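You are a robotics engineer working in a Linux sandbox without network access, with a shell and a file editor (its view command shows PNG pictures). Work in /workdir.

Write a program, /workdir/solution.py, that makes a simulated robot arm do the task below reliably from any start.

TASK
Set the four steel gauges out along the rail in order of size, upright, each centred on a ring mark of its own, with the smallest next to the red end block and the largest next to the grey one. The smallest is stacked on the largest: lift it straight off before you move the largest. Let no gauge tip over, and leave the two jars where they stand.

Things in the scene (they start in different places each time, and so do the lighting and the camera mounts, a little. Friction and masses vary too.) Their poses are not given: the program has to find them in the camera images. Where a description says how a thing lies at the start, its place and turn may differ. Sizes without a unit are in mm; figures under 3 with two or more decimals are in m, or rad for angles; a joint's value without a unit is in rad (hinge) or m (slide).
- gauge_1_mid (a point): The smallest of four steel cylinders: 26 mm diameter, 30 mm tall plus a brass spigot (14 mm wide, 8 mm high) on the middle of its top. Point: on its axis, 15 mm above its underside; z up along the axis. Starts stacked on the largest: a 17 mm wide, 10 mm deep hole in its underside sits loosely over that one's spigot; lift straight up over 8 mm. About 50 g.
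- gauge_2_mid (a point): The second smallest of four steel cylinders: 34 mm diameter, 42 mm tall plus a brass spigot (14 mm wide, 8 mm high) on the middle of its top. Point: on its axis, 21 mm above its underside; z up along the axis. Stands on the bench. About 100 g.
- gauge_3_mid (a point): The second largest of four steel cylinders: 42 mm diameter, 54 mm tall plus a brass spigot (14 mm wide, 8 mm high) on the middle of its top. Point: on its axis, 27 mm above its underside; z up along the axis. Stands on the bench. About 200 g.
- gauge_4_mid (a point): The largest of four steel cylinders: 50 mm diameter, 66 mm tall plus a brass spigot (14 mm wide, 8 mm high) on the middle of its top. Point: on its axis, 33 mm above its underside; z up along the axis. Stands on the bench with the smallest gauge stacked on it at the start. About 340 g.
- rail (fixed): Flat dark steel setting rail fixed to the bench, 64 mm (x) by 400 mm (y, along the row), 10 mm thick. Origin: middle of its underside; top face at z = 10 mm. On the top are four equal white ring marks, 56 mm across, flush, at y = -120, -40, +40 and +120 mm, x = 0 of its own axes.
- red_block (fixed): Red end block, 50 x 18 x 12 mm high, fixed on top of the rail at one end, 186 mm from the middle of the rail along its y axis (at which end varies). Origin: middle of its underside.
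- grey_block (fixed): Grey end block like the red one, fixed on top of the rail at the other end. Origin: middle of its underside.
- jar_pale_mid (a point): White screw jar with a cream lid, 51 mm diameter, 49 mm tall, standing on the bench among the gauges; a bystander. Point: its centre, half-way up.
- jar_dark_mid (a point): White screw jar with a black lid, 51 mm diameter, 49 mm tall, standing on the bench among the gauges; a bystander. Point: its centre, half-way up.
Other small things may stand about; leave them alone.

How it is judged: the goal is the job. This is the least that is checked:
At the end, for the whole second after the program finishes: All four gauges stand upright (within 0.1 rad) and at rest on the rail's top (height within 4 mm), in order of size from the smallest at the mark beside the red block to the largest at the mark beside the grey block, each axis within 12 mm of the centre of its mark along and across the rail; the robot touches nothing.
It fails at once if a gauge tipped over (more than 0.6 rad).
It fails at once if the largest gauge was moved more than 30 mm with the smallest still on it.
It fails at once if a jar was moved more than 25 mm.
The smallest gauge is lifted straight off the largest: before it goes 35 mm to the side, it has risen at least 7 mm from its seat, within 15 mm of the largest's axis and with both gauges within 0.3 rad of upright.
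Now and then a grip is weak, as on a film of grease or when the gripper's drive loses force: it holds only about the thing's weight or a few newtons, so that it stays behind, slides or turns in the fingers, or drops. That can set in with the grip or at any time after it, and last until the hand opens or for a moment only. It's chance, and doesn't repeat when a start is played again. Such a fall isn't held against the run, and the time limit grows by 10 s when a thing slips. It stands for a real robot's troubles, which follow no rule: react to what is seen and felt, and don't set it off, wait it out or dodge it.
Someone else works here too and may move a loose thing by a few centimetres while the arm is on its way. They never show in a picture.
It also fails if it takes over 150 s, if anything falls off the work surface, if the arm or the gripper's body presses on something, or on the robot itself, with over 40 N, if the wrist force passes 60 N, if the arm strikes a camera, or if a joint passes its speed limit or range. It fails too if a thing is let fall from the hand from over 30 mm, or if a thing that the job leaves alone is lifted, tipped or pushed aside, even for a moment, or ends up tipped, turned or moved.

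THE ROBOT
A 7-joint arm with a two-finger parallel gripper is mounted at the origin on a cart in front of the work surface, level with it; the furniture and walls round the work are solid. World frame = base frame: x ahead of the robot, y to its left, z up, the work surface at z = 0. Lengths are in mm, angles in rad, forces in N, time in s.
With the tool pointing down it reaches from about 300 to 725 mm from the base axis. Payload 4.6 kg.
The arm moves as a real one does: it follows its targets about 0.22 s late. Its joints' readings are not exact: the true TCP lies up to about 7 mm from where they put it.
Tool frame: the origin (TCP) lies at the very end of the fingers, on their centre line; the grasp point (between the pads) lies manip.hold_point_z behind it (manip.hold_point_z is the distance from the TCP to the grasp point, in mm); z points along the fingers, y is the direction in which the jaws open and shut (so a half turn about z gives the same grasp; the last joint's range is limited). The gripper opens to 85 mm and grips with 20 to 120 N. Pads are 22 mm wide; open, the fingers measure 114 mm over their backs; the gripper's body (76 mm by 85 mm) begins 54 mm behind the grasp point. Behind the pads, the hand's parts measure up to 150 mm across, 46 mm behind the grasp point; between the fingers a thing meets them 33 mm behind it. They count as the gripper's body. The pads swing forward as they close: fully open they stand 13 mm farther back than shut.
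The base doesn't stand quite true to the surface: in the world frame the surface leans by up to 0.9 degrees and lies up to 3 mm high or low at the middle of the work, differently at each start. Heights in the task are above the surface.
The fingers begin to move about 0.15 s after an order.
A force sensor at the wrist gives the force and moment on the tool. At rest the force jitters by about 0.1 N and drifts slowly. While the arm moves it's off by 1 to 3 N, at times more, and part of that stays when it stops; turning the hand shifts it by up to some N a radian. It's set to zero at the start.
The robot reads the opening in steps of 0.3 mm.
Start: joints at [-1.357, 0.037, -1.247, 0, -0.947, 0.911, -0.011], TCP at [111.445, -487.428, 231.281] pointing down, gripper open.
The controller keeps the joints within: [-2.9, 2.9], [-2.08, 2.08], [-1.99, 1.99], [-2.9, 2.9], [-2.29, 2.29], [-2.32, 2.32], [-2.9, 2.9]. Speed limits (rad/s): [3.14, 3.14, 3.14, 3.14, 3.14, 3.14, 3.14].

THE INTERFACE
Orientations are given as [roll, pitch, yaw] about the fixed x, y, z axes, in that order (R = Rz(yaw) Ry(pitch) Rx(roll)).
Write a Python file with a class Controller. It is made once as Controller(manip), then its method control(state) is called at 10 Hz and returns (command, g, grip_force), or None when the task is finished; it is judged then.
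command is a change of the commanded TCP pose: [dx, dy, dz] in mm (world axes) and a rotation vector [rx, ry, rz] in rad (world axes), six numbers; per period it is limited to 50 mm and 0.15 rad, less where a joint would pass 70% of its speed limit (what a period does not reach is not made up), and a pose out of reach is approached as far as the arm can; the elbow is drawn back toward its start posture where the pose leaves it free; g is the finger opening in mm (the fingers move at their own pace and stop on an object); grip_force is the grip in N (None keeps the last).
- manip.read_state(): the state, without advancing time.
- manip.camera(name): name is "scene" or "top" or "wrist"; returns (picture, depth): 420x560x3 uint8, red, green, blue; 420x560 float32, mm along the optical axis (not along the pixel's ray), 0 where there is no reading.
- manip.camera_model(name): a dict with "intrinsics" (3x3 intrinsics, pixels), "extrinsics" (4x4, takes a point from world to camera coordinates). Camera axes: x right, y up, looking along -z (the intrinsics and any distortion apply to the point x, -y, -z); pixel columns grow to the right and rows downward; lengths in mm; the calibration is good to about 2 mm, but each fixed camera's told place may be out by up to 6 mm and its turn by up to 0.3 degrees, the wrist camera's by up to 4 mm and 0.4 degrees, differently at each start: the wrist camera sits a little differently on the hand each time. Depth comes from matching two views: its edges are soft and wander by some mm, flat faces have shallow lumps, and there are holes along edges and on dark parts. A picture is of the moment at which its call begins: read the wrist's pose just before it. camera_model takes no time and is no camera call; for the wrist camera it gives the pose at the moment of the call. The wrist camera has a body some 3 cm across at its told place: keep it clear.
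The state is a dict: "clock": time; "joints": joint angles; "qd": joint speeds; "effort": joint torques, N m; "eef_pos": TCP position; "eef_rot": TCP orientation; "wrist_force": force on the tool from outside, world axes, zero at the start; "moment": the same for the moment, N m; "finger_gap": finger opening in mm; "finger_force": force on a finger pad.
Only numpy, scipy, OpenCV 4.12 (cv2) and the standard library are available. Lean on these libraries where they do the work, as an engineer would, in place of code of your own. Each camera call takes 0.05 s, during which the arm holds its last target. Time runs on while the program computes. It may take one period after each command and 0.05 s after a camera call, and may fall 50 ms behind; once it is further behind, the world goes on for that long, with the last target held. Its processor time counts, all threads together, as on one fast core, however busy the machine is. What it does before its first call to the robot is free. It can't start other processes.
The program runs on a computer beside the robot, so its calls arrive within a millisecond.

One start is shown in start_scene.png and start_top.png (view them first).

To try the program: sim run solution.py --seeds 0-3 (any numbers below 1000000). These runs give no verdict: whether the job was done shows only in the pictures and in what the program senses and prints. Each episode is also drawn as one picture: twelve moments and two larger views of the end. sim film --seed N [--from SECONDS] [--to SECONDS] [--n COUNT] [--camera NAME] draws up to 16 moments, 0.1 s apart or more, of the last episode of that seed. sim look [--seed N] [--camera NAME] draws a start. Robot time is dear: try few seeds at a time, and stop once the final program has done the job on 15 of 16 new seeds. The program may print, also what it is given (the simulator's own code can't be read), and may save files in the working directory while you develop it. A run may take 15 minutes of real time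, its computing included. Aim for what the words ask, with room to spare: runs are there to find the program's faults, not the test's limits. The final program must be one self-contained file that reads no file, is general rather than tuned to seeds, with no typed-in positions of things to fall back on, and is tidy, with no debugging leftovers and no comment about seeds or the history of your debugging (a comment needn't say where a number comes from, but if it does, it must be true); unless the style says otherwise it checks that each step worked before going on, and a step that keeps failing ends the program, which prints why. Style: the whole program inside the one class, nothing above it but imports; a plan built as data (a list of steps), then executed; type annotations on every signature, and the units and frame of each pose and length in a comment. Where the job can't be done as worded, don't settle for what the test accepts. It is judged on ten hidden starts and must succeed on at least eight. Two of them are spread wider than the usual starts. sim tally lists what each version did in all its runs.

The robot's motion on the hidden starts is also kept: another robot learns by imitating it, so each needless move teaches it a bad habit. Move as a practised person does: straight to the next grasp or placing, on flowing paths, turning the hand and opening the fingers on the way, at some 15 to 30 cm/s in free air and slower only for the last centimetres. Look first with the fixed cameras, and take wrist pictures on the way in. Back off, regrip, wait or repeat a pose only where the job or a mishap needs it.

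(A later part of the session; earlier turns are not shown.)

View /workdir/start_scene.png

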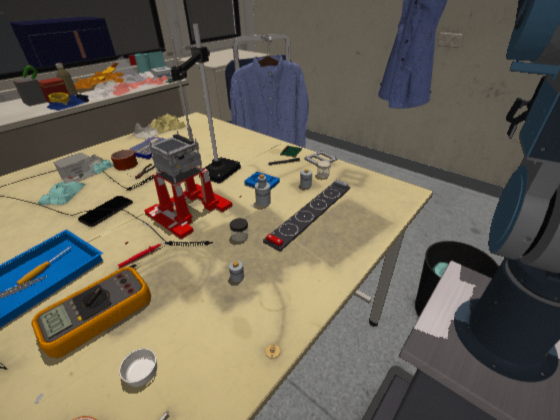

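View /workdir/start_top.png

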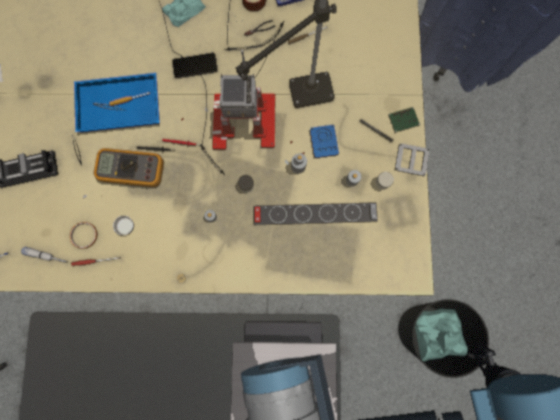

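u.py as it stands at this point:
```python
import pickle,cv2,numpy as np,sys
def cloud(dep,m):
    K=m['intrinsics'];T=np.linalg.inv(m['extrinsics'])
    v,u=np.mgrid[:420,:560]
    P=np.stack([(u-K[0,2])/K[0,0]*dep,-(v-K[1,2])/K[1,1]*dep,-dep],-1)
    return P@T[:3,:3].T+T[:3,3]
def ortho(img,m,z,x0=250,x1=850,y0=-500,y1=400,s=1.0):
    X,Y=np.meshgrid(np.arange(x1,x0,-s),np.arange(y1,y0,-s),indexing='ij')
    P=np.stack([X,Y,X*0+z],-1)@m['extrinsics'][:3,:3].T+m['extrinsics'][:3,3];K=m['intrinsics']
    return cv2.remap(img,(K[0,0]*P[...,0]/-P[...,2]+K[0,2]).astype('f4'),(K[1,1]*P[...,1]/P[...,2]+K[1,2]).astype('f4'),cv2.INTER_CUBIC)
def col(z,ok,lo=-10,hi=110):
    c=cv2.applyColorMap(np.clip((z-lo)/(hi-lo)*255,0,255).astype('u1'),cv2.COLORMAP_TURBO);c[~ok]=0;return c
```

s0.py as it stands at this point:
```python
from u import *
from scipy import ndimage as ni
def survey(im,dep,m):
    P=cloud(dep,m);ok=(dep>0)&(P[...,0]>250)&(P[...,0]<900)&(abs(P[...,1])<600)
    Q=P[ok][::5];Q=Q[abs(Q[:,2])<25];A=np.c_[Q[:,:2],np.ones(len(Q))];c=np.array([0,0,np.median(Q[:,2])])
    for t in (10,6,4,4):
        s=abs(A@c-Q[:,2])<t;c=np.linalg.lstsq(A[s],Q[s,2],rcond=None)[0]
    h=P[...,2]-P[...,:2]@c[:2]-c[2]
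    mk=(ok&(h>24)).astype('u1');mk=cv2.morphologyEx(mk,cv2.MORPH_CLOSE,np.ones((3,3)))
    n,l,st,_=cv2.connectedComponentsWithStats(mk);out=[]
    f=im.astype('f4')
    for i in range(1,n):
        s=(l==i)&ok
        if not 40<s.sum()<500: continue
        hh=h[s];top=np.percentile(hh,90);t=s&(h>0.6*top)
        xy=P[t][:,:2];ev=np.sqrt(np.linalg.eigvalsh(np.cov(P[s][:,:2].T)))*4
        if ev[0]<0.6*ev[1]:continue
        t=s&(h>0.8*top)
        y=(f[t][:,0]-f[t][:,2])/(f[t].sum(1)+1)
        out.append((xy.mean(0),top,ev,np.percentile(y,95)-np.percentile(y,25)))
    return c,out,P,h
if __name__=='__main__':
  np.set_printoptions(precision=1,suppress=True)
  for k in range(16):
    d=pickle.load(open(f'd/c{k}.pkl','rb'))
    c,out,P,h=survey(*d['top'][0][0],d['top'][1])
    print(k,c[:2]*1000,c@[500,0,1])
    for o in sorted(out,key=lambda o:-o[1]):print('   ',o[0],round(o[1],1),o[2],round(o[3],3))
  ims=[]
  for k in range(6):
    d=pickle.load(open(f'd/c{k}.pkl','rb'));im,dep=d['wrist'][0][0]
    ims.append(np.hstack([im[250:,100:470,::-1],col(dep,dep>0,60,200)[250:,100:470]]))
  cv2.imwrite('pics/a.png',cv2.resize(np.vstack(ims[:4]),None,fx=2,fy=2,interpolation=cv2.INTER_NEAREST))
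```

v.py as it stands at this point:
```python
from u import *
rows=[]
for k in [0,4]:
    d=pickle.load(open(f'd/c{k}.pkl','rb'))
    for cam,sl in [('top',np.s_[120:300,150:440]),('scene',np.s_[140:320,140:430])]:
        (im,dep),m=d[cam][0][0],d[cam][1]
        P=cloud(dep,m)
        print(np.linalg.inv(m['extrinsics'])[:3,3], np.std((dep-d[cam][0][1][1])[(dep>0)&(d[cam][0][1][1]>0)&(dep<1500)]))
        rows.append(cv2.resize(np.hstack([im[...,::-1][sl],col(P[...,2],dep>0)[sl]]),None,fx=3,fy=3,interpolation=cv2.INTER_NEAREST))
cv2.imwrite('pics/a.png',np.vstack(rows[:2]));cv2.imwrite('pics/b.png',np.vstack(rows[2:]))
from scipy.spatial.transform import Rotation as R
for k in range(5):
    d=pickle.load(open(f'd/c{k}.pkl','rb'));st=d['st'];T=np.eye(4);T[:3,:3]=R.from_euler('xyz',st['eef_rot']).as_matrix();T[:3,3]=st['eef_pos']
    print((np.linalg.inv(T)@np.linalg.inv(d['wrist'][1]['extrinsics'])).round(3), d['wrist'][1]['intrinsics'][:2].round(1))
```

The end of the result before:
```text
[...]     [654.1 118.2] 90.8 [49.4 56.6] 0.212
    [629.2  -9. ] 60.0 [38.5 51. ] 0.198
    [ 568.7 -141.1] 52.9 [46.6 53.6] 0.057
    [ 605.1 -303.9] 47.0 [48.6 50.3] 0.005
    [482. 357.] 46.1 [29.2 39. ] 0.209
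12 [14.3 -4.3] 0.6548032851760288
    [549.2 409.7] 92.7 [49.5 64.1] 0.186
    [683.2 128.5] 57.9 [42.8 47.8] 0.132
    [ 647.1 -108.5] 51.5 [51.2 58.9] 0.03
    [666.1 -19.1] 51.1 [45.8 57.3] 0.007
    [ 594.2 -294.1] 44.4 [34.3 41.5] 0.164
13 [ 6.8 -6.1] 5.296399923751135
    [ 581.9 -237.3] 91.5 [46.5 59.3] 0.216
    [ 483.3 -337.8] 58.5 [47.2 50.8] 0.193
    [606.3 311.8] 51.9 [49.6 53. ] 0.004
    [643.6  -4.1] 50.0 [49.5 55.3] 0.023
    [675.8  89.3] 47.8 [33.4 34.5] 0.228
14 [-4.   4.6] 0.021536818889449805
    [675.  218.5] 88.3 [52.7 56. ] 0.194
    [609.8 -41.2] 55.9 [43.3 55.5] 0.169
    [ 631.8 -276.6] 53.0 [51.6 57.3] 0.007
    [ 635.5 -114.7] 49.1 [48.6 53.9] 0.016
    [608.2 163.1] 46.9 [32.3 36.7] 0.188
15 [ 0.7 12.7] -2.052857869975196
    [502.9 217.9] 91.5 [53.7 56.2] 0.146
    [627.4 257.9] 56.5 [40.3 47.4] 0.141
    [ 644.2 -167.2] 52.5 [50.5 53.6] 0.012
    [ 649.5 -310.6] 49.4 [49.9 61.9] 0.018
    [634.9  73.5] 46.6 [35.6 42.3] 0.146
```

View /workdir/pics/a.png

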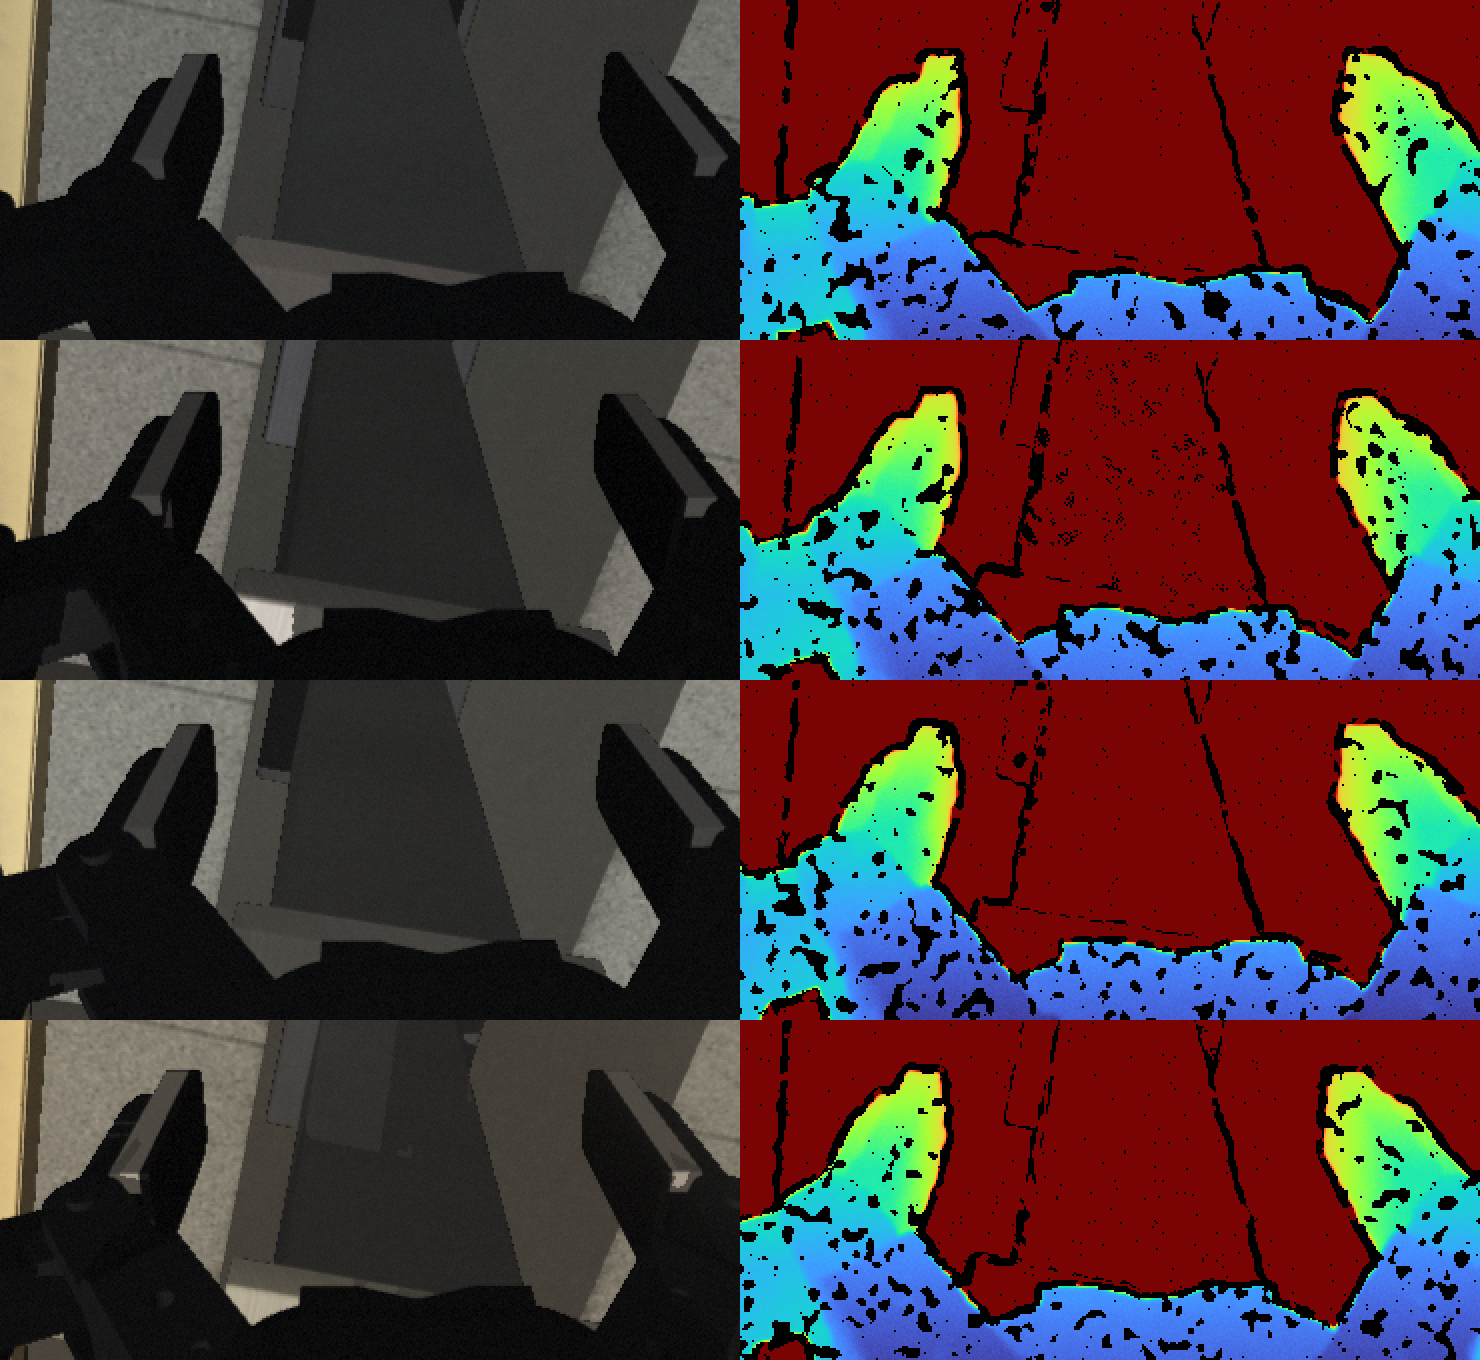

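```bash
cd /workdir; python3 - <<'E'
s=open('s0.py').read().split("if __name__")[0].replace('from u import *','')
open('ex.py','w').write(open('u.py').read()+s+'''
from scipy.spatial.transform import Rotation as R
class Controller:
    def __init__(s,m): s.m=m;s.g=s.run();s.log=[];s.pics=[];s.gap=85
    def control(s,st):
        s.st=st;s.log.append((st,getattr(s,'p',None)))
        return next(s.g,None)
    def pic(s):
        st=s.m.read_state();md=s.m.camera_model('wrist');s.pics.append((st,md,s.m.camera('wrist')))
    def go(s,p,yaw,T,pic=0):
        p0=s.p.copy();y0=s.yaw;n=int(T*10)
        for i in range(1,n+1):
            a=i/n;a=a*a*(3-2*a);q=p0+(np.array(p)-p0)*a;y=y0+(yaw-y0)*a
            c=np.r_[q-s.p,0,0,y-s.yaw];s.p=q;s.yaw=y
            yield c,s.gap,30
            if pic and i%pic==0:s.pic()
    def run(s):
        s.p=s.st['eef_pos'].copy();s.yaw=s.st['eef_rot'][2]
        c,o,_,_=survey(*s.m.camera('top'),s.m.camera_model('top'));o.sort(key=lambda o:-o[1]);s.pic()
        Y=-np.pi/2
        yield from s.go([*o[0][0],200],Y,2.5,4)
        s.gap=55
        yield from s.go([*o[0][0],125],Y,1,3)
        yield from s.go([*o[0][0],125],Y,.6,6)
        s.gap=26
        yield from s.go([*o[0][0],125],Y,.8,8)
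        s.gap=65
        yield from s.go([*o[4][0],150],Y,1.5,4)
        yield from s.go([*o[4][0],80],Y,1,3)
        yield from s.go([*o[4][0],80],Y,.6,6)
        yield from s.go([400,-140,150],Y,2,3)
        yield from s.go([400,-140,70],Y,1,3)
        yield from s.go([400,-140,70],Y,.6,6)
        yield from s.go([400,-140,170],Y,1)
        yield from s.go([650,-250,170],Y,1.5)
        yield from s.go([760,-290,170],Y,1.5)
        yield from s.go([760,-290,170],Y,.6)
        pickle.dump((s.log,s.pics,o),open('/workdir/d/ex.pkl','wb'))
''')
E
sim run ex.py --seeds 0
cat > v.py <<'E'
from u import *
np.set_printoptions(precision=2,suppress=True,linewidth=200)
log,pics,o=pickle.load(open('d/ex.pkl','rb'))
for st,p in log[1::2]:print(round(st['clock'],2),p,st['eef_pos']-p,st['eef_rot'],st['wrist_force'],round(st['finger_gap'],1),st['joints'])
print(len(pics))
ims=[np.hstack([im[...,::-1],col(cloud(dep,m)[...,2],dep>0)]) for st,m,(im,dep) in pics]
sel=[5,7,10,11,14,18,22,28]
cv2.imwrite('pics/a.png',np.vstack([np.hstack([ims[sel[2*i]],ims[sel[2*i+1]]]) for i in range(4)]))
E
python3 v.py
```

View /workdir/pics/a.png

```text
seed 0: ran (19.0 s)
  peaks (forces smoothed over 0.04 s; joint_speed as a share of its limit): {'wrist_N': 0.83, 'joint_speed': 0.45}
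seed 0 drawn, picture: /workdir/pics/film_17_0.png
1 run
0.2 [ 113.48 -485.55  230.99] [-2.03 -1.77  0.27] [-3.14  0.   -1.35] [-0.28  0.03 -0.31] 85.4 [-1.36  0.04 -1.25  0.   -0.95  0.91 -0.01]
0.4 [ 128.78 -472.46  229.9 ] [-13.65 -12.32   1.79] [-3.14 -0.   -1.35] [-0.76 -0.24  0.39] 84.9 [-1.35  0.03 -1.25  0.   -0.95  0.91 -0.  ]
0.65 [ 156.81 -448.47  227.9 ] [-22.76 -19.89   2.04] [-3.14 -0.   -1.36] [-0.53  0.54  0.14] 84.9 [-1.3  -0.   -1.29  0.   -0.97  0.89  0.05]
0.85 [ 194.89 -415.88  225.18] [-36.6  -32.28   2.98] [-3.14 -0.   -1.37] [-0.24 -1.17  0.11] 84.9 [-1.24 -0.04 -1.32  0.   -0.99  0.87  0.13]
1.1 [ 240.34 -376.98  221.94] [-37.88 -33.71   3.18] [-3.14  0.   -1.39] [-0.01 -0.09 -0.2 ] 84.9 [-1.13 -0.09 -1.37  0.   -1.01  0.85  0.27]
1.3 [ 290.47 -334.07  218.36] [-49.48 -44.18   3.97] [-3.14 -0.   -1.41] [-1.13 -0.52 -0.25] 84.9 [-1.02 -0.12 -1.4   0.   -1.03  0.83  0.4 ]
1.55 [ 342.62 -289.44  214.64] [-44.16 -39.77   3.56] [-3.14 -0.   -1.44] [ 0.32  0.41 -0.12] 84.9 [-0.85 -0.14 -1.42  0.   -1.03  0.82  0.59]
1.75 [ 394.1  -245.38  210.96] [-52.67 -46.     3.62] [ 3.14  0.   -1.46] [ 0.3   0.53 -0.36] 84.9 [-0.72 -0.12 -1.42  0.   -1.03  0.82  0.75]
2.0 [ 442.23 -204.19  207.52] [-42.   -37.23   2.88] [ 3.14  0.   -1.49] [ 0.84 -0.34  0.22] 84.9 [-0.55 -0.07 -1.38  0.   -1.    0.83  0.94]
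2.2 [ 484.33 -168.16  204.52] [-44.3  -38.74   3.19] [ 3.14  0.   -1.52] [-0.41 -0.64  0.05] 84.9 [-0.45 -0.01 -1.34  0.   -0.96  0.85  1.06]
2.45 [ 517.72 -139.58  202.14] [-30.08 -26.2    2.1 ] [ 3.14  0.   -1.54] [ 0.88  0.62 -0.42] 84.9 [-0.34  0.08 -1.26  0.   -0.92  0.88  1.2 ]
2.65 [ 539.72 -120.75  200.57] [-24.93 -21.14   1.74] [ 3.14  0.   -1.55] [ 1.37 -0.16 -0.01] 84.9 [-0.28  0.14 -1.21  0.   -0.89  0.9   1.27]
2.9 [ 547.64 -113.97  200.  ] [-8.42 -7.07  0.6 ] [ 3.14  0.   -1.57] [ 1.58 -0.39  0.07] 84.9 [-0.23  0.2  -1.16  0.   -0.86  0.93  1.33]
3.1 [ 547.64 -113.97  192.2 ] [-1.82 -1.56  7.22] [ 3.14  0.   -1.57] [1.43 0.2  0.14] 79.6 [-0.22  0.21 -1.14  0.   -0.85  0.93  1.35]
3.35 [ 547.64 -113.97  173.6 ] [-0.17 -0.39 15.54] [-3.14  0.   -1.57] [ 0.77 -0.73  0.35] 55.0 [-0.22  0.22 -1.16  0.   -0.85  0.92  1.35]
3.55 [ 547.64 -113.97  151.4 ] [ 0.1  -0.23 22.15] [-3.14  0.   -1.57] [ 1.32 -0.76 -0.28] 55.0 [-0.22  0.22 -1.19  0.   -0.84  0.89  1.36]
3.8 [ 547.64 -113.97  132.8 ] [ 0.07 -0.14 18.29] [ 3.14  0.   -1.57] [ 1.23 -0.47  0.32] 55.0 [-0.22  0.22 -1.23  0.   -0.83  0.85  1.36]
4.05 [ 547.64 -113.97  125.  ] [-0.05 -0.1   7.35] [ 3.14  0.   -1.57] [ 1.04 -0.29 -0.32] 55.0 [-0.22  0.23 -1.27  0.   -0.83  0.82  1.36]
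4.25 [ 547.64 -113.97  125.  ] [ 0.02 -0.11  1.69] [ 3.14  0.   -1.57] [ 1.07 -0.32  0.08] 55.0 [-0.22  0.23 -1.28  0.   -0.83  0.81  1.36]
4.45 [ 547.64 -113.97  125.  ] [ 0.07 -0.12  0.5 ] [-3.14  0.   -1.57] [ 1.02 -0.08 -0.15] 55.0 [-0.22  0.23 -1.28  0.   -0.83  0.81  1.36]
4.65 [ 547.64 -113.97  125.  ] [ 0.06 -0.12  0.25] [-3.14  0.   -1.57] [ 1.11 -0.07 -0.07] 55.0 [-0.22  0.23 -1.28  0.   -0.83  0.81  1.36]
4.9 [ 547.64 -113.97  125.  ] [ 0.07 -0.12  0.18] [-3.14  0.   -1.57] [ 1.05 -0.12 -0.28] 49.1 [-0.22  0.23 -1.28  0.   -0.83  0.81  1.36]
5.1 [ 547.64 -113.97  125.  ] [ 0.1  -0.13  0.16] [-3.14  0.   -1.57] [ 0.96 -0.3  -0.12] 26.2 [-0.22  0.23 -1.28  0.   -0.83  0.81  1.36]
5.3 [ 547.64 -113.97  125.  ] [ 0.11 -0.13  0.14] [-3.14  0.   -1.57] [ 1.06 -0.1  -0.2 ] 25.9 [-0.22  0.23 -1.28  0.   -0.83  0.81  1.36]
5.5 [ 547.64 -113.97  125.  ] [ 0.14 -0.13  0.14] [-3.14 -0.   -1.57] [ 0.81 -0.28 -0.25] 25.9 [-0.22  0.23 -1.28  0.   -0.83  0.81  1.36]
5.75 [ 555.49 -104.67  126.21] [-7.31 -8.34 -1.64] [ 3.14  0.   -1.57] [ 0.95 -0.81  0.  ] 32.0 [-0.21  0.23 -1.28  0.   -0.83  0.81  1.36]
5.95 [575.98 -80.4  129.39] [-19.13 -22.78  -3.09] [ 3.14  0.   -1.57] [ 1.43 -0.75  0.34] 61.4 [-0.19  0.25 -1.25 -0.   -0.82  0.82  1.38]
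6.2 [604.51 -46.6  133.8 ] [-26.34 -31.69  -3.96] [ 3.14 -0.   -1.57] [ 0.35 -0.76  0.25] 64.9 [-0.14  0.31 -1.19 -0.   -0.79  0.85  1.43]
6.4 [636.48  -8.72 138.75] [-32.11 -39.33  -4.71] [ 3.14 -0.   -1.57] [ 0.47 -0.48 -0.78] 64.9 [-0.09  0.38 -1.1  -0.   -0.76  0.9   1.48]
6.65 [667.31  27.81 143.52] [-29.45 -35.91  -4.34] [ 3.14 -0.   -1.57] [ 1.35 -0.79 -0.35] 64.9 [-0.02  0.49 -0.97 -0.   -0.71  0.97  1.55]
6.85 [692.39  57.52 147.4 ] [-26.47 -32.76  -3.8 ] [ 3.14 -0.   -1.57] [ 2.   -0.49  0.93] 64.9 [ 0.03  0.59 -0.85 -0.   -0.66  1.05  1.6 ]
7.1 [707.13  74.99 149.68] [-15.07 -18.27  -2.31] [ 3.14 -0.   -1.57] [1.19 0.17 0.44] 64.9 [ 0.07  0.7  -0.71 -0.   -0.6   1.14  1.64]
7.3 [709.19  77.43 148.04] [-4.5  -5.36  1.07] [-3.14 -0.   -1.57] [ 1.13 -0.   -0.16] 64.9 [ 0.09  0.75 -0.63 -0.   -0.57  1.19  1.66]
7.5 [709.19  77.43 134.88] [-0.9  -1.01 11.94] [ 3.14 -0.   -1.57] [ 0.99 -0.32  0.34] 64.9 [ 0.1   0.77 -0.62 -0.   -0.56  1.2   1.67]
7.75 [709.19  77.43 115.  ] [ 0.05 -0.36 18.77] [-3.14 -0.   -1.57] [ 0.49 -0.06  0.41] 64.9 [ 0.1   0.77 -0.64 -0.   -0.55  1.17  1.67]
8.0 [709.19  77.43  95.12] [-0.1  -0.25 16.83] [ 3.14 -0.   -1.57] [ 0.5  -0.33 -0.09] 64.9 [ 0.1   0.77 -0.68 -0.   -0.55  1.14  1.67]
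8.2 [709.19  77.43  81.96] [ 0.08 -0.18 14.49] [ 3.14 -0.   -1.57] [ 0.59 -0.03  0.05] 64.9 [ 0.1   0.78 -0.71 -0.   -0.55  1.11  1.67]
8.45 [709.19  77.43  80.  ] [-0.03 -0.18  3.42] [ 3.14 -0.   -1.57] [ 0.71 -0.18  0.18] 64.9 [ 0.1   0.78 -0.73 -0.   -0.55  1.09  1.67]
8.65 [709.19  77.43  80.  ] [ 0.12 -0.16  0.85] [-3.14 -0.   -1.57] [ 1.04 -0.6  -0.23] 64.9 [ 0.1   0.78 -0.73 -0.   -0.55  1.08  1.67]
8.85 [709.19  77.43  80.  ] [ 0.37 -0.13  0.41] [-3.14  0.   -1.57] [ 1.   -0.18 -0.11] 64.9 [ 0.1   0.78 -0.73 -0.   -0.55  1.08  1.67]
9.1 [706.95  75.85  80.51] [ 2.36  1.42 -0.42] [-3.14 -0.   -1.57] [ 0.94 -0.11  0.34] 64.9 [ 0.1   0.78 -0.73 -0.   -0.55  1.08  1.67]
9.3 [690.41  64.22  84.25] [14.54 10.92 -3.87] [ 3.14 -0.   -1.57] [ 1.33 -0.15 -0.38] 64.9 [ 0.1   0.76 -0.76 -0.   -0.56  1.07  1.67]
9.55 [660.88  43.45  90.94] [27.18 19.07 -5.98] [-3.14 -0.   -1.57] [ 1.74  0.12 -0.46] 64.9 [ 0.08  0.69 -0.84 -0.   -0.59  1.02  1.65]
9.8 [622.08  16.17  99.72] [32.98 22.73 -6.71] [ 3.14 -0.   -1.57] [1.01 0.13 0.06] 64.9 [ 0.05  0.56 -0.98 -0.   -0.66  0.94  1.62]
10.0 [577.71 -15.03 109.77] [45.1  30.89 -9.34] [-3.14 -0.   -1.57] [ 1.34  1.05 -0.68] 64.9 [ 0.02  0.45 -1.1  -0.   -0.71  0.88  1.59]
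10.25 [531.48 -47.54 120.23] [45.26 30.7  -9.16] [-3.14 -0.   -1.57] [ 0.02  0.45 -0.01] 64.9 [-0.04  0.29 -1.25 -0.   -0.79  0.82  1.53]
10.5 [487.12 -78.74 130.28] [38.8  26.23 -7.62] [ 3.14 -0.   -1.57] [ 1.12 -0.58  0.89] 64.9 [-0.11  0.14 -1.38 -0.   -0.86  0.76  1.46]
10.7 [ 448.31 -106.03  139.06] [41.06 27.72 -8.36] [-3.14 -0.   -1.57] [ 2.13 -0.82  1.  ] 64.9 [-0.17  0.03 -1.47 -0.   -0.92  0.73  1.4 ]
10.95 [ 418.78 -126.79  145.75] [30.04 20.23 -6.11] [-3.14 -0.   -1.57] [ 1.81 -0.76 -0.17] 64.9 [-0.25 -0.08 -1.55 -0.   -0.97  0.7   1.33]
11.2 [ 402.24 -138.42  149.49] [15.38 10.44 -3.04] [ 3.14 -0.   -1.57] [ 0.16  0.23 -0.37] 64.9 [-0.31 -0.16 -1.6  -0.   -1.01  0.69  1.26]
11.4 [ 400.   -140.    147.76] [4.98 3.24 1.3 ] [-3.14 -0.   -1.57] [ 0.77 -0.63  0.07] 64.9 [-0.34 -0.19 -1.62 -0.   -1.03  0.68  1.23]
11.6 [ 400.   -140.    132.72] [ 0.88  0.47 13.26] [ 3.14 -0.   -1.57] [ 0.81 -0.29  0.42] 64.9 [-0.35 -0.2  -1.63 -0.   -1.03  0.68  1.22]
11.85 [ 400. -140.  110.] [ 0.12 -0.06 21.17] [-3.14 -0.   -1.57] [ 0.65 -0.7   0.75] 64.9 [-0.35 -0.2  -1.66 -0.   -1.03  0.65  1.22]
12.1 [ 400.   -140.     87.28] [-0.02 -0.14 19.23] [ 3.14  0.   -1.57] [ 0.93 -0.3  -0.46] 64.9 [-0.35 -0.19 -1.71 -0.   -1.01  0.61  1.22]
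12.3 [ 400.   -140.     72.24] [ 0.11 -0.2  16.49] [ 3.14 -0.   -1.57] [ 0.73  0.02 -0.31] 64.9 [-0.35 -0.18 -1.74 -0.   -1.    0.58  1.22]
12.55 [ 400. -140.   70.] [-0.04 -0.17  3.92] [ 3.14 -0.   -1.57] [0.96 0.05 0.25] 64.9 [-0.35 -0.17 -1.76 -0.   -0.99  0.56  1.22]
12.75 [ 400. -140.   70.] [ 0.04 -0.19  0.89] [-3.14 -0.   -1.57] [ 0.74 -0.31  0.23] 64.9 [-0.35 -0.16 -1.77 -0.   -0.98  0.56  1.22]
12.95 [ 400. -140.   70.] [ 0.04 -0.19  0.33] [-3.14 -0.   -1.57] [ 0.88 -0.2   0.02] 64.9 [-0.35 -0.16 -1.77 -0.   -0.98  0.56  1.22]
13.2 [ 400.  -140.    72.8] [ 0.07 -0.13 -2.61] [-3.14  0.   -1.57] [ 1.12 -0.11  0.23] 64.9 [-0.35 -0.16 -1.77  0.   -0.98  0.56  1.22]
13.4 [ 400.  -140.    91.6] [  0.04  -0.12 -17.44] [ 3.14  0.   -1.57] [ 1.11 -0.19 -0.54] 64.9 [-0.35 -0.17 -1.76  0.   -0.98  0.56  1.22]
13.6 [ 400. -140.  120.] [  0.19  -0.18 -27.69] [ 3.14  0.   -1.57] [ 0.8  -0.08 -1.04] 64.9 [-0.35 -0.18 -1.73  0.   -1.    0.59  1.22]
13.8 [ 400.  -140.   148.4] [  0.42  -0.26 -29.35] [-3.14 -0.   -1.57] [ 0.37 -1.18  0.53] 64.9 [-0.35 -0.19 -1.68  0.   -1.02  0.63  1.22]
14.0 [ 400.  -140.   167.2] [  0.43  -0.27 -21.3 ] [-3.14 -0.   -1.57] [0.77 0.22 0.86] 64.9 [-0.35 -0.2  -1.63  0.   -1.03  0.68  1.22]
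14.2 [ 403.19 -141.4   170.  ] [-2.85  1.17 -6.34] [-3.14 -0.   -1.57] [ 1.02 -0.04  0.04] 64.9 [-0.35 -0.2  -1.6   0.   -1.04  0.71  1.22]
14.4 [ 426.   -151.44  170.  ] [-20.82   9.04  -0.8 ] [ 3.14  0.   -1.57] [ 0.71 -0.56 -0.25] 64.9 [-0.35 -0.19 -1.57  0.   -1.04  0.72  1.22]
14.6 [ 464.81 -168.52  170.  ] [-37.67  16.5    0.37] [ 3.14  0.   -1.57] [0.4  0.48 0.09] 64.9 [-0.35 -0.11 -1.51  0.   -1.    0.75  1.22]
14.8 [ 512.52 -189.51  170.  ] [-48.53  21.33   1.  ] [ 3.14  0.   -1.57] [ 0.43 -0.14  0.6 ] 64.9 [-0.36  0.01 -1.4   0.   -0.94  0.8   1.21]
15.0 [ 562.   -211.28  170.  ] [-51.86  22.81   1.36] [ 3.14  0.   -1.57] [ 0.33 -0.7  -0.49] 64.9 [-0.36  0.17 -1.25  0.   -0.86  0.87  1.21]
15.2 [ 606.15 -230.71  170.  ] [-47.54  20.9    1.37] [ 3.14  0.   -1.57] [ 1.12 -0.61 -0.29] 64.9 [-0.37  0.34 -1.07  0.   -0.78  0.95  1.2 ]
15.4 [ 637.85 -244.65  170.  ] [-35.75  15.66   0.97] [ 3.14  0.   -1.57] [ 1.33 -0.59  0.68] 64.9 [-0.37  0.5  -0.89  0.   -0.7   1.05  1.2 ]
15.6 [ 650. -250.  170.] [-16.71   7.22   0.24] [ 3.14  0.   -1.57] [ 1.88 -1.04  0.23] 64.9 [-0.37  0.63 -0.74  0.   -0.63  1.14  1.2 ]
15.8 [ 655.35 -251.94  170.  ] [-8.19  3.05 -0.24] [ 3.14  0.   -1.57] [ 1.    0.   -0.05] 64.9 [-0.38  0.69 -0.67  0.   -0.59  1.18  1.2 ]
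16.0 [ 669.29 -257.02  170.  ] [-13.53   4.73   0.33] [ 3.14  0.   -1.57] [ 0.74 -0.1   0.38] 64.9 [-0.38  0.73 -0.62  0.   -0.57  1.22  1.2 ]
16.2 [ 688.72 -264.08  170.  ] [-19.31   6.42   0.49] [ 3.14  0.   -1.57] [ 0.72 -0.55 -0.5 ] 64.9 [-0.38  0.8  -0.54  0.   -0.53  1.27  1.2 ]
16.4 [ 710.49 -272.    170.  ] [-22.16   6.95   0.72] [ 3.14  0.   -1.57] [ 0.   -0.75  0.22] 64.9 [-0.38  0.91 -0.41  0.   -0.46  1.37  1.2 ]
16.6 [ 731.48 -279.63  170.  ] [-20.92   6.39   1.25] [ 3.14  0.   -1.57] [ 0.86 -0.66  0.33] 64.9 [-0.37  1.07 -0.21  0.   -0.31  1.55  1.2 ]
16.8 [ 748.56 -285.84  170.  ] [-21.8    6.68  -1.58] [-3.13 -0.   -1.57] [ 1.56 -0.22  0.23] 64.9 [-0.37  1.22 -0.05  0.   -0.08  1.78  1.2 ]
17.0 [ 758.6  -289.49  170.  ] [-27.38   9.1   -5.21] [-3.13 -0.01 -1.57] [ 0.91 -0.4   0.08] 64.9 [-0.37  1.27 -0.01  0.   -0.01  1.84  1.2 ]
17.2 [ 760. -290.  170.] [-25.76   9.26  -7.04] [-3.12 -0.01 -1.57] [ 1.08 -0.49  0.05] 64.9 [-0.37  1.28 -0.    0.   -0.    1.84  1.2 ]
17.4 [ 760. -290.  170.] [-24.97   9.27  -7.69] [-3.12 -0.01 -1.57] [ 0.59 -0.33  0.07] 64.9 [-0.37  1.28 -0.    0.   -0.    1.84  1.2 ]
17.6 [ 760. -290.  170.] [-24.39   9.18  -7.82] [-3.12 -0.01 -1.57] [ 0.83 -0.47 -0.3 ] 64.9 [-0.37  1.28 -0.    0.   -0.    1.84  1.2 ]
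29
```

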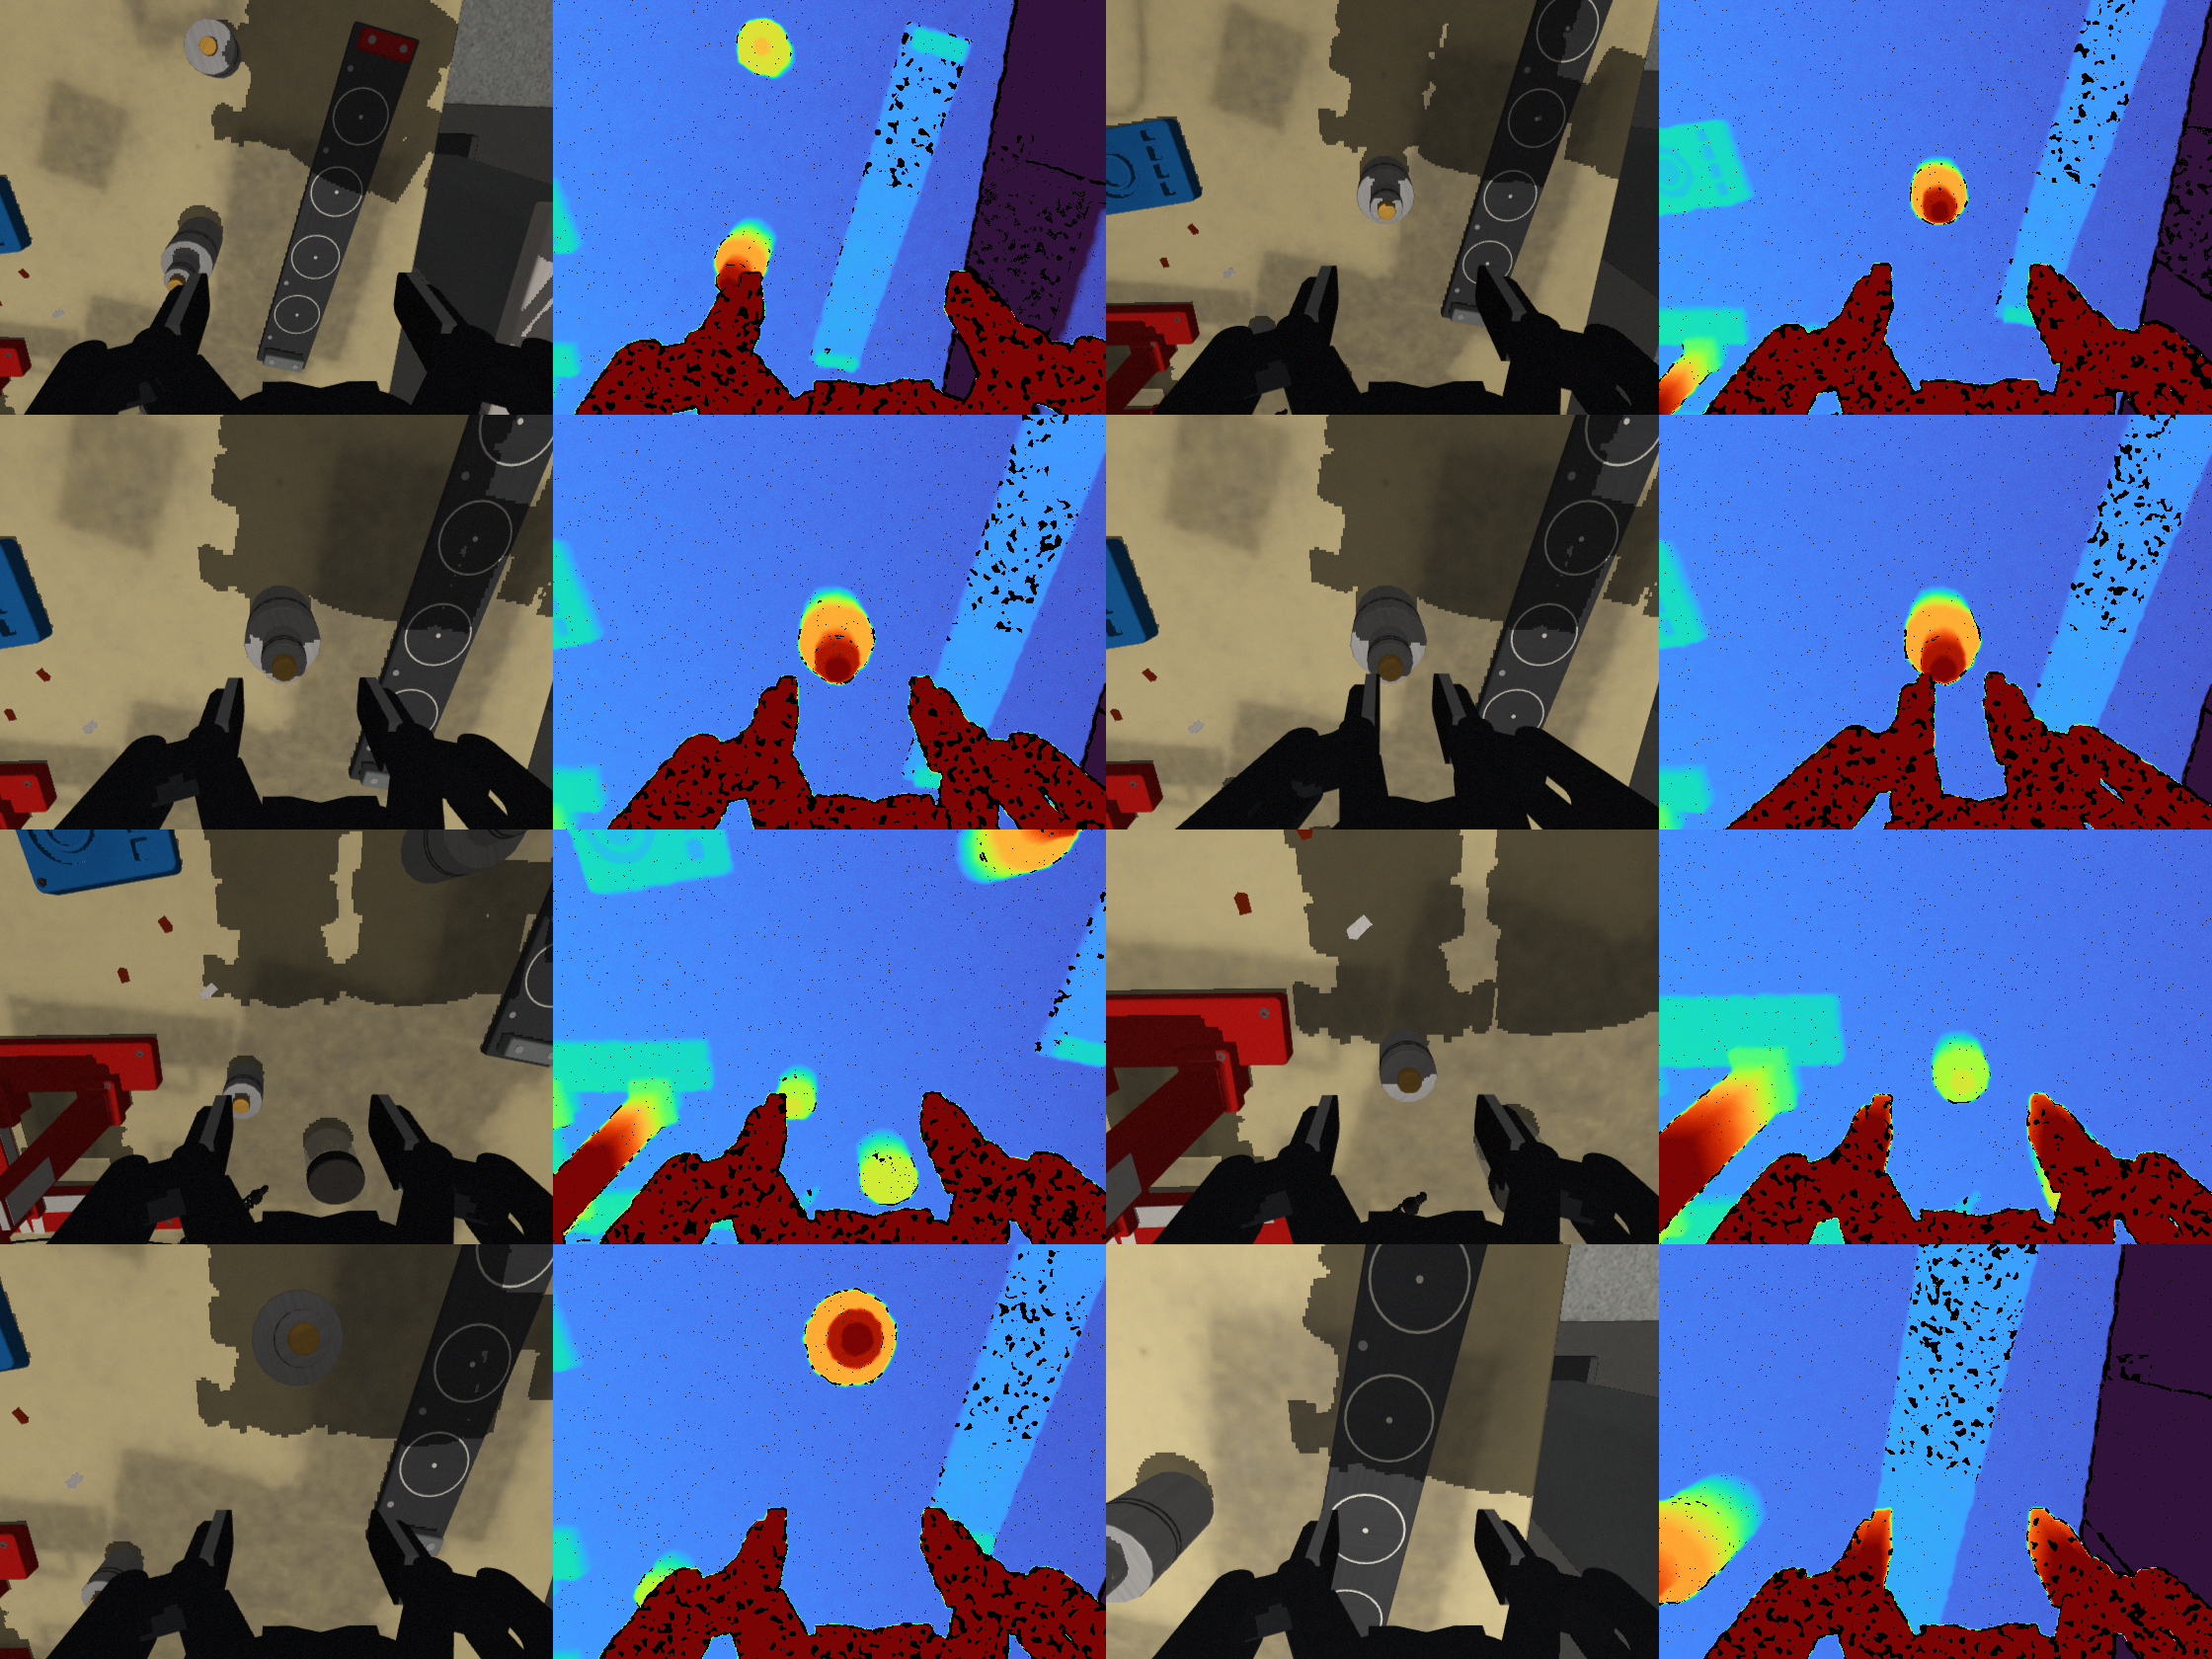

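```bash
cd /workdir; cat > v.py <<'E'
from u import *
from scipy.spatial.transform import Rotation as R
np.set_printoptions(precision=2,suppress=True,linewidth=200)
log,pics,o=pickle.load(open('d/ex.pkl','rb'))
def tool(P,st): return (P-st['eef_pos'])@R.from_euler('xyz',st['eef_rot']).as_matrix()
for i,(st,m,(im,dep)) in enumerate(pics):
    P=cloud(dep,m);f=im.astype('f4');hsv=cv2.cvtColor(im,cv2.COLOR_RGB2HSV)
    b=(hsv[...,1]>130)&(hsv[...,0]>10)&(hsv[...,0]<30)&(hsv[...,2]>30)
    n,l,s,c=cv2.connectedComponentsWithStats(b.astype('u1'))
    for j in range(1,n):
        k=(l==j)&(dep>0)
        if k.sum()<60 or np.median(P[k][:,2])<30: continue
        z=np.percentile(P[k][:,2],70);K=m['intrinsics'];T=np.linalg.inv(m['extrinsics'])
        r=T[:3,:3]@[(c[j,0]-K[0,2])/K[0,0],-(c[j,1]-K[1,2])/K[0,0],-1];p=T[:3,3]+r*(z-4-T[2,3])/r[2]
        d=np.linalg.norm(P[...,:2]-p[:2],axis=2);t=(dep>0)&(d<80)&(abs(P[...,2])<10)
        face=(dep>0)&(d>8.5)&(d<12)&(abs(P[...,2]-z+8)<6)
        print(i,st['eef_pos'],p[:2],'top %.1f face %.1f bench %.1f'%(z,np.median(P[face][:,2]),np.median(P[t][:,2])),np.median(hsv[k],0),np.median(hsv[t],0),'area',round(s[j,4]*(np.median(dep[k])/K[0,0])**2))
def pads(st,m,im,dep):
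    Q=tool(cloud(dep,m),st);out=[]
    g=st['finger_gap']/2
    for sg in (1,-1):
        k=(dep>0)&(abs(Q[...,0])<20)&(abs(Q[...,1]*sg-g-3)<12)&(Q[...,2]>-45)&(Q[...,2]<10)
        q=Q[k];fr=q[q[:,0]>np.percentile(q[:,0],80)-2]
        out+=[np.median(fr[:,0]),np.percentile(fr[:,1]*sg,5)-g,np.percentile(fr[:,2],98)]
    return np.array(out)
for i in [0,3,9,10,11,12,18]:
    st,m,(im,dep)=pics[i];print(round(st['finger_gap']),pads(st,m,im,dep))
for k in range(16):
    d=pickle.load(open(f'd/c{k}.pkl','rb'))
    print(k,pads(d['st'],d['wrist'][1],*d['wrist'][0][0]),pads(d['st'],d['wrist'][1],*d['wrist'][0][1]))
st,m,(im,dep)=pics[10]
cv2.imwrite('pics/a.png',cv2.resize(np.clip(im[150:360,180:440,::-1]*2.0,0,255).astype('u1'),None,fx=5,fy=5,interpolation=cv2.INTER_NEAREST))
E
python3 v.py
```

View /workdir/pics/a.png

```text
3 [ 264.4  -358.56  220.65] [ 527.59 -305.09] top 69.0 face 61.8 bench 7.2 [ 19.  177.  154.5] [ 21.  84. 165.] area 197
4 [ 366.18 -270.8   212.86] [ 529.65 -305.05] top 69.3 face 61.6 bench 7.4 [ 19. 176. 169.] [ 22.  84. 170.] area 176
4 [ 366.18 -270.8   212.86] [ 552.96 -116.05] top 112.3 face 102.0 bench 8.0 [ 19.  177.   89.5] [ 22.  83. 174.] area 135
5 [ 460.74 -189.17  206.27] [ 531.22 -304.85] top 68.8 face 60.8 bench 6.7 [ 19. 177. 163.] [ 21.  87. 122.] area 162
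5 [ 460.74 -189.17  206.27] [ 554.32 -115.79] top 112.1 face 102.3 bench 7.5 [ 19. 178. 116.] [ 21.  84. 147.] area 118
6 [ 526.58 -131.65  201.42] [ 554.85 -113.37] top 111.1 face 103.1 bench 7.1 [ 19.  178.  161.5] [ 21.  86. 117.] area 155
7 [ 546.88 -114.75  197.28] [ 554.94 -113.31] top 110.8 face 102.8 bench 6.9 [ 19. 177. 169.] [ 21.  86. 114.] area 153
8 [ 547.75 -114.2   173.55] [ 554.66 -113.35] top 111.0 face 102.8 bench 6.8 [ 19. 177.  75.] [ 21.  86. 115.] area 153
9 [ 547.74 -114.11  142.58] [ 554.22 -113.35] top 110.9 face 102.8 bench 6.8 [ 18. 177.  69.] [22. 85. 76.] area 154
10 [ 547.7  -114.09  125.25] [ 553.97 -113.34] top 110.8 face 102.8 bench 6.8 [ 18. 177.  70.] [22. 85. 76.] area 156
11 [ 547.78 -114.1   125.14] [ 553.91 -113.35] top 110.9 face 102.8 bench 6.8 [ 18. 177.  72.] [22. 85. 79.] area 155
12 [ 556.85 -103.17  126.3 ] [ 554.03 -113.23] top 110.9 face 102.8 bench 6.7 [ 18. 177.  67.] [22. 85. 73.] area 157
13 [604.38 -48.05 134.04] [ 554.6 -113.3] top 110.3 face 102.2 bench 6.2 [ 18. 179.  62.] [21. 87. 64.] area 167
14 [665.93  24.77 143.6 ] [705.66  80.52] top 59.8 face 51.7 bench 9.0 [ 19. 178. 145.] [ 21.  81. 116.] area 164
15 [708.29  76.42 146.82] [705.83  80.43] top 59.1 face 51.3 bench 8.7 [ 19. 176. 177.] [ 21.  80. 126.] area 152
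15 [708.29  76.42 146.82] [829.58 132.28] top 181.2 face 176.3 bench 9.7 [ 18. 150.  60.] [ 22.  85. 169.] area 55
16 [709.28  77.13 125.39] [705.53  80.51] top 59.1 face 51.2 bench 8.7 [ 19. 175. 172.] [ 21.  80. 126.] area 153
17 [709.28  77.25  96.45] [705.22  80.37] top 59.3 face 51.3 bench 8.7 [ 19. 176.  70.] [ 21.  80. 121.] area 153
18 [709.64  77.3   80.34] [704.99  80.26] top 59.2 face 51.3 bench 8.7 [ 18. 176.  70.] [21. 80. 76.] area 154
19 [704.95  75.13  80.38] [704.9   80.54] top 59.2 face 51.4 bench 8.7 [ 19. 176.  69.] [21. 80. 75.] area 157
20 [676.26  54.06  87.77] [705.05  80.57] top 59.6 face 51.7 bench 8.9 [ 19. 178. 154.] [ 21.  80. 119.] area 161
21 [622.81  15.85 100.43] [705.95  78.98] top 60.6 face 52.4 bench 9.3 [ 19. 178. 130.] [ 21.  81. 115.] area 121
22 [556.3  -31.29 115.74] [ 554.61 -112.88] top 111.0 face 102.8 bench 6.8 [ 18. 177.  71.] [22. 85. 71.] area 151
23 [489.37 -78.31 130.7 ] [ 554.57 -112.71] top 111.8 face 103.6 bench 7.6 [ 19. 176.  76.] [ 22.  84. 150.] area 162
23 [489.37 -78.31 130.7 ] [705.07  81.33] top 61.2 face 53.8 bench 9.7 [ 19. 177. 117.] [ 21.  79. 133.] area 201
24 [ 434.72 -116.26  142.7 ] [ 554.5  -112.66] top 112.3 face 104.3 bench 8.1 [ 19. 175. 177.] [ 22.  81. 162.] area 181
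24 [ 434.72 -116.26  142.7 ] [702.08  80.47] top 60.3 face 54.0 bench 9.8 [ 19. 176.  67.] [ 21.  80. 140.] area 107
25 [ 400.88 -139.53  145.98] [ 554.41 -112.52] top 112.3 face 104.4 bench 8.3 [ 19. 175. 180.] [ 22.  80. 162.] area 195
26 [ 400.14 -140.14  121.71] [ 554.07 -112.48] top 112.4 face 104.6 bench 8.3 [ 19. 175. 182.] [ 22.  80. 165.] area 203
85 [  8.14   1.48 -18.81   7.78  -1.74 -20.41]
85 [  8.07   1.39 -19.25   7.89  -1.62 -19.65]
55 [  7.98   1.51 -11.4    7.76  -0.97 -11.8 ]
55 [  7.82   1.47 -11.05   7.9   -0.9  -11.81]
26 [ 8.02  1.6  -8.88  8.19 -0.6  -9.02]
61 [  7.94   1.39 -12.45   8.07  -1.2  -12.88]
65 [  7.96   1.43 -12.78   8.    -1.21 -13.63]
0 [  8.11   1.47 -20.46   7.88  -1.86 -20.36] [  8.13   1.56 -18.97   7.86  -1.55 -21.01]
1 [  6.88   0.38 -19.54   7.04  -0.65 -18.74] [  6.89   0.4  -19.4    7.25  -0.7  -18.81]
2 [ 10.34   0.09 -19.7   10.4   -0.57 -21.1 ] [ 10.29   0.2  -19.36  10.21  -0.34 -20.42]
3 [  9.    -2.77 -20.64   8.78   2.33 -20.1 ] [  9.03  -2.83 -20.65   8.76   2.34 -19.24]
4 [ 11.14  -0.2  -17.42  11.01  -0.5  -17.36] [ 11.15  -0.41 -16.87  10.89  -0.66 -17.43]
5 [ 10.39   0.92 -21.96  10.24  -1.44 -23.12] [ 10.44   0.95 -22.18  10.27  -1.45 -22.79]
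6 [ 12.66   0.68 -18.04  13.14  -1.17 -17.95] [ 12.74   0.8  -17.44  13.2   -1.25 -17.72]
7 [ 10.05  -1.31 -21.32   9.92   0.92 -19.97] [ 10.05  -1.22 -19.72  10.09   0.84 -19.73]
8 [  8.52  -0.99 -19.84   8.71   1.5  -19.59] [  8.32  -1.12 -19.43   8.67   1.69 -19.87]
9 [  7.95  -2.55 -17.66   7.86   2.   -18.44] [  7.83  -2.62 -17.7    7.85   2.19 -18.45]
10 [ 10.35   1.22 -20.55  10.23  -2.05 -20.8 ] [ 10.39   1.1  -20.05  10.31  -1.99 -20.79]
11 [  6.6    1.2  -17.3    6.59  -1.04 -16.55] [  6.64   1.17 -16.96   6.66  -1.06 -17.96]
12 [ 10.83  -0.15 -21.15  11.38  -0.17 -21.2 ] [ 10.98  -0.15 -20.99  11.26   0.06 -21.32]
13 [  8.3    0.93 -20.25   8.6   -1.39 -19.61] [  8.37   0.86 -20.18   8.62  -1.32 -19.98]
14 [ 10.08   1.71 -21.53  10.15  -2.31 -20.52] [  9.95   1.75 -21.12  10.29  -2.5  -21.81]
15 [ 10.73  -3.84 -21.29  11.08   3.34 -22.03] [ 10.83  -3.96 -21.01  11.     3.46 -21.93]
```

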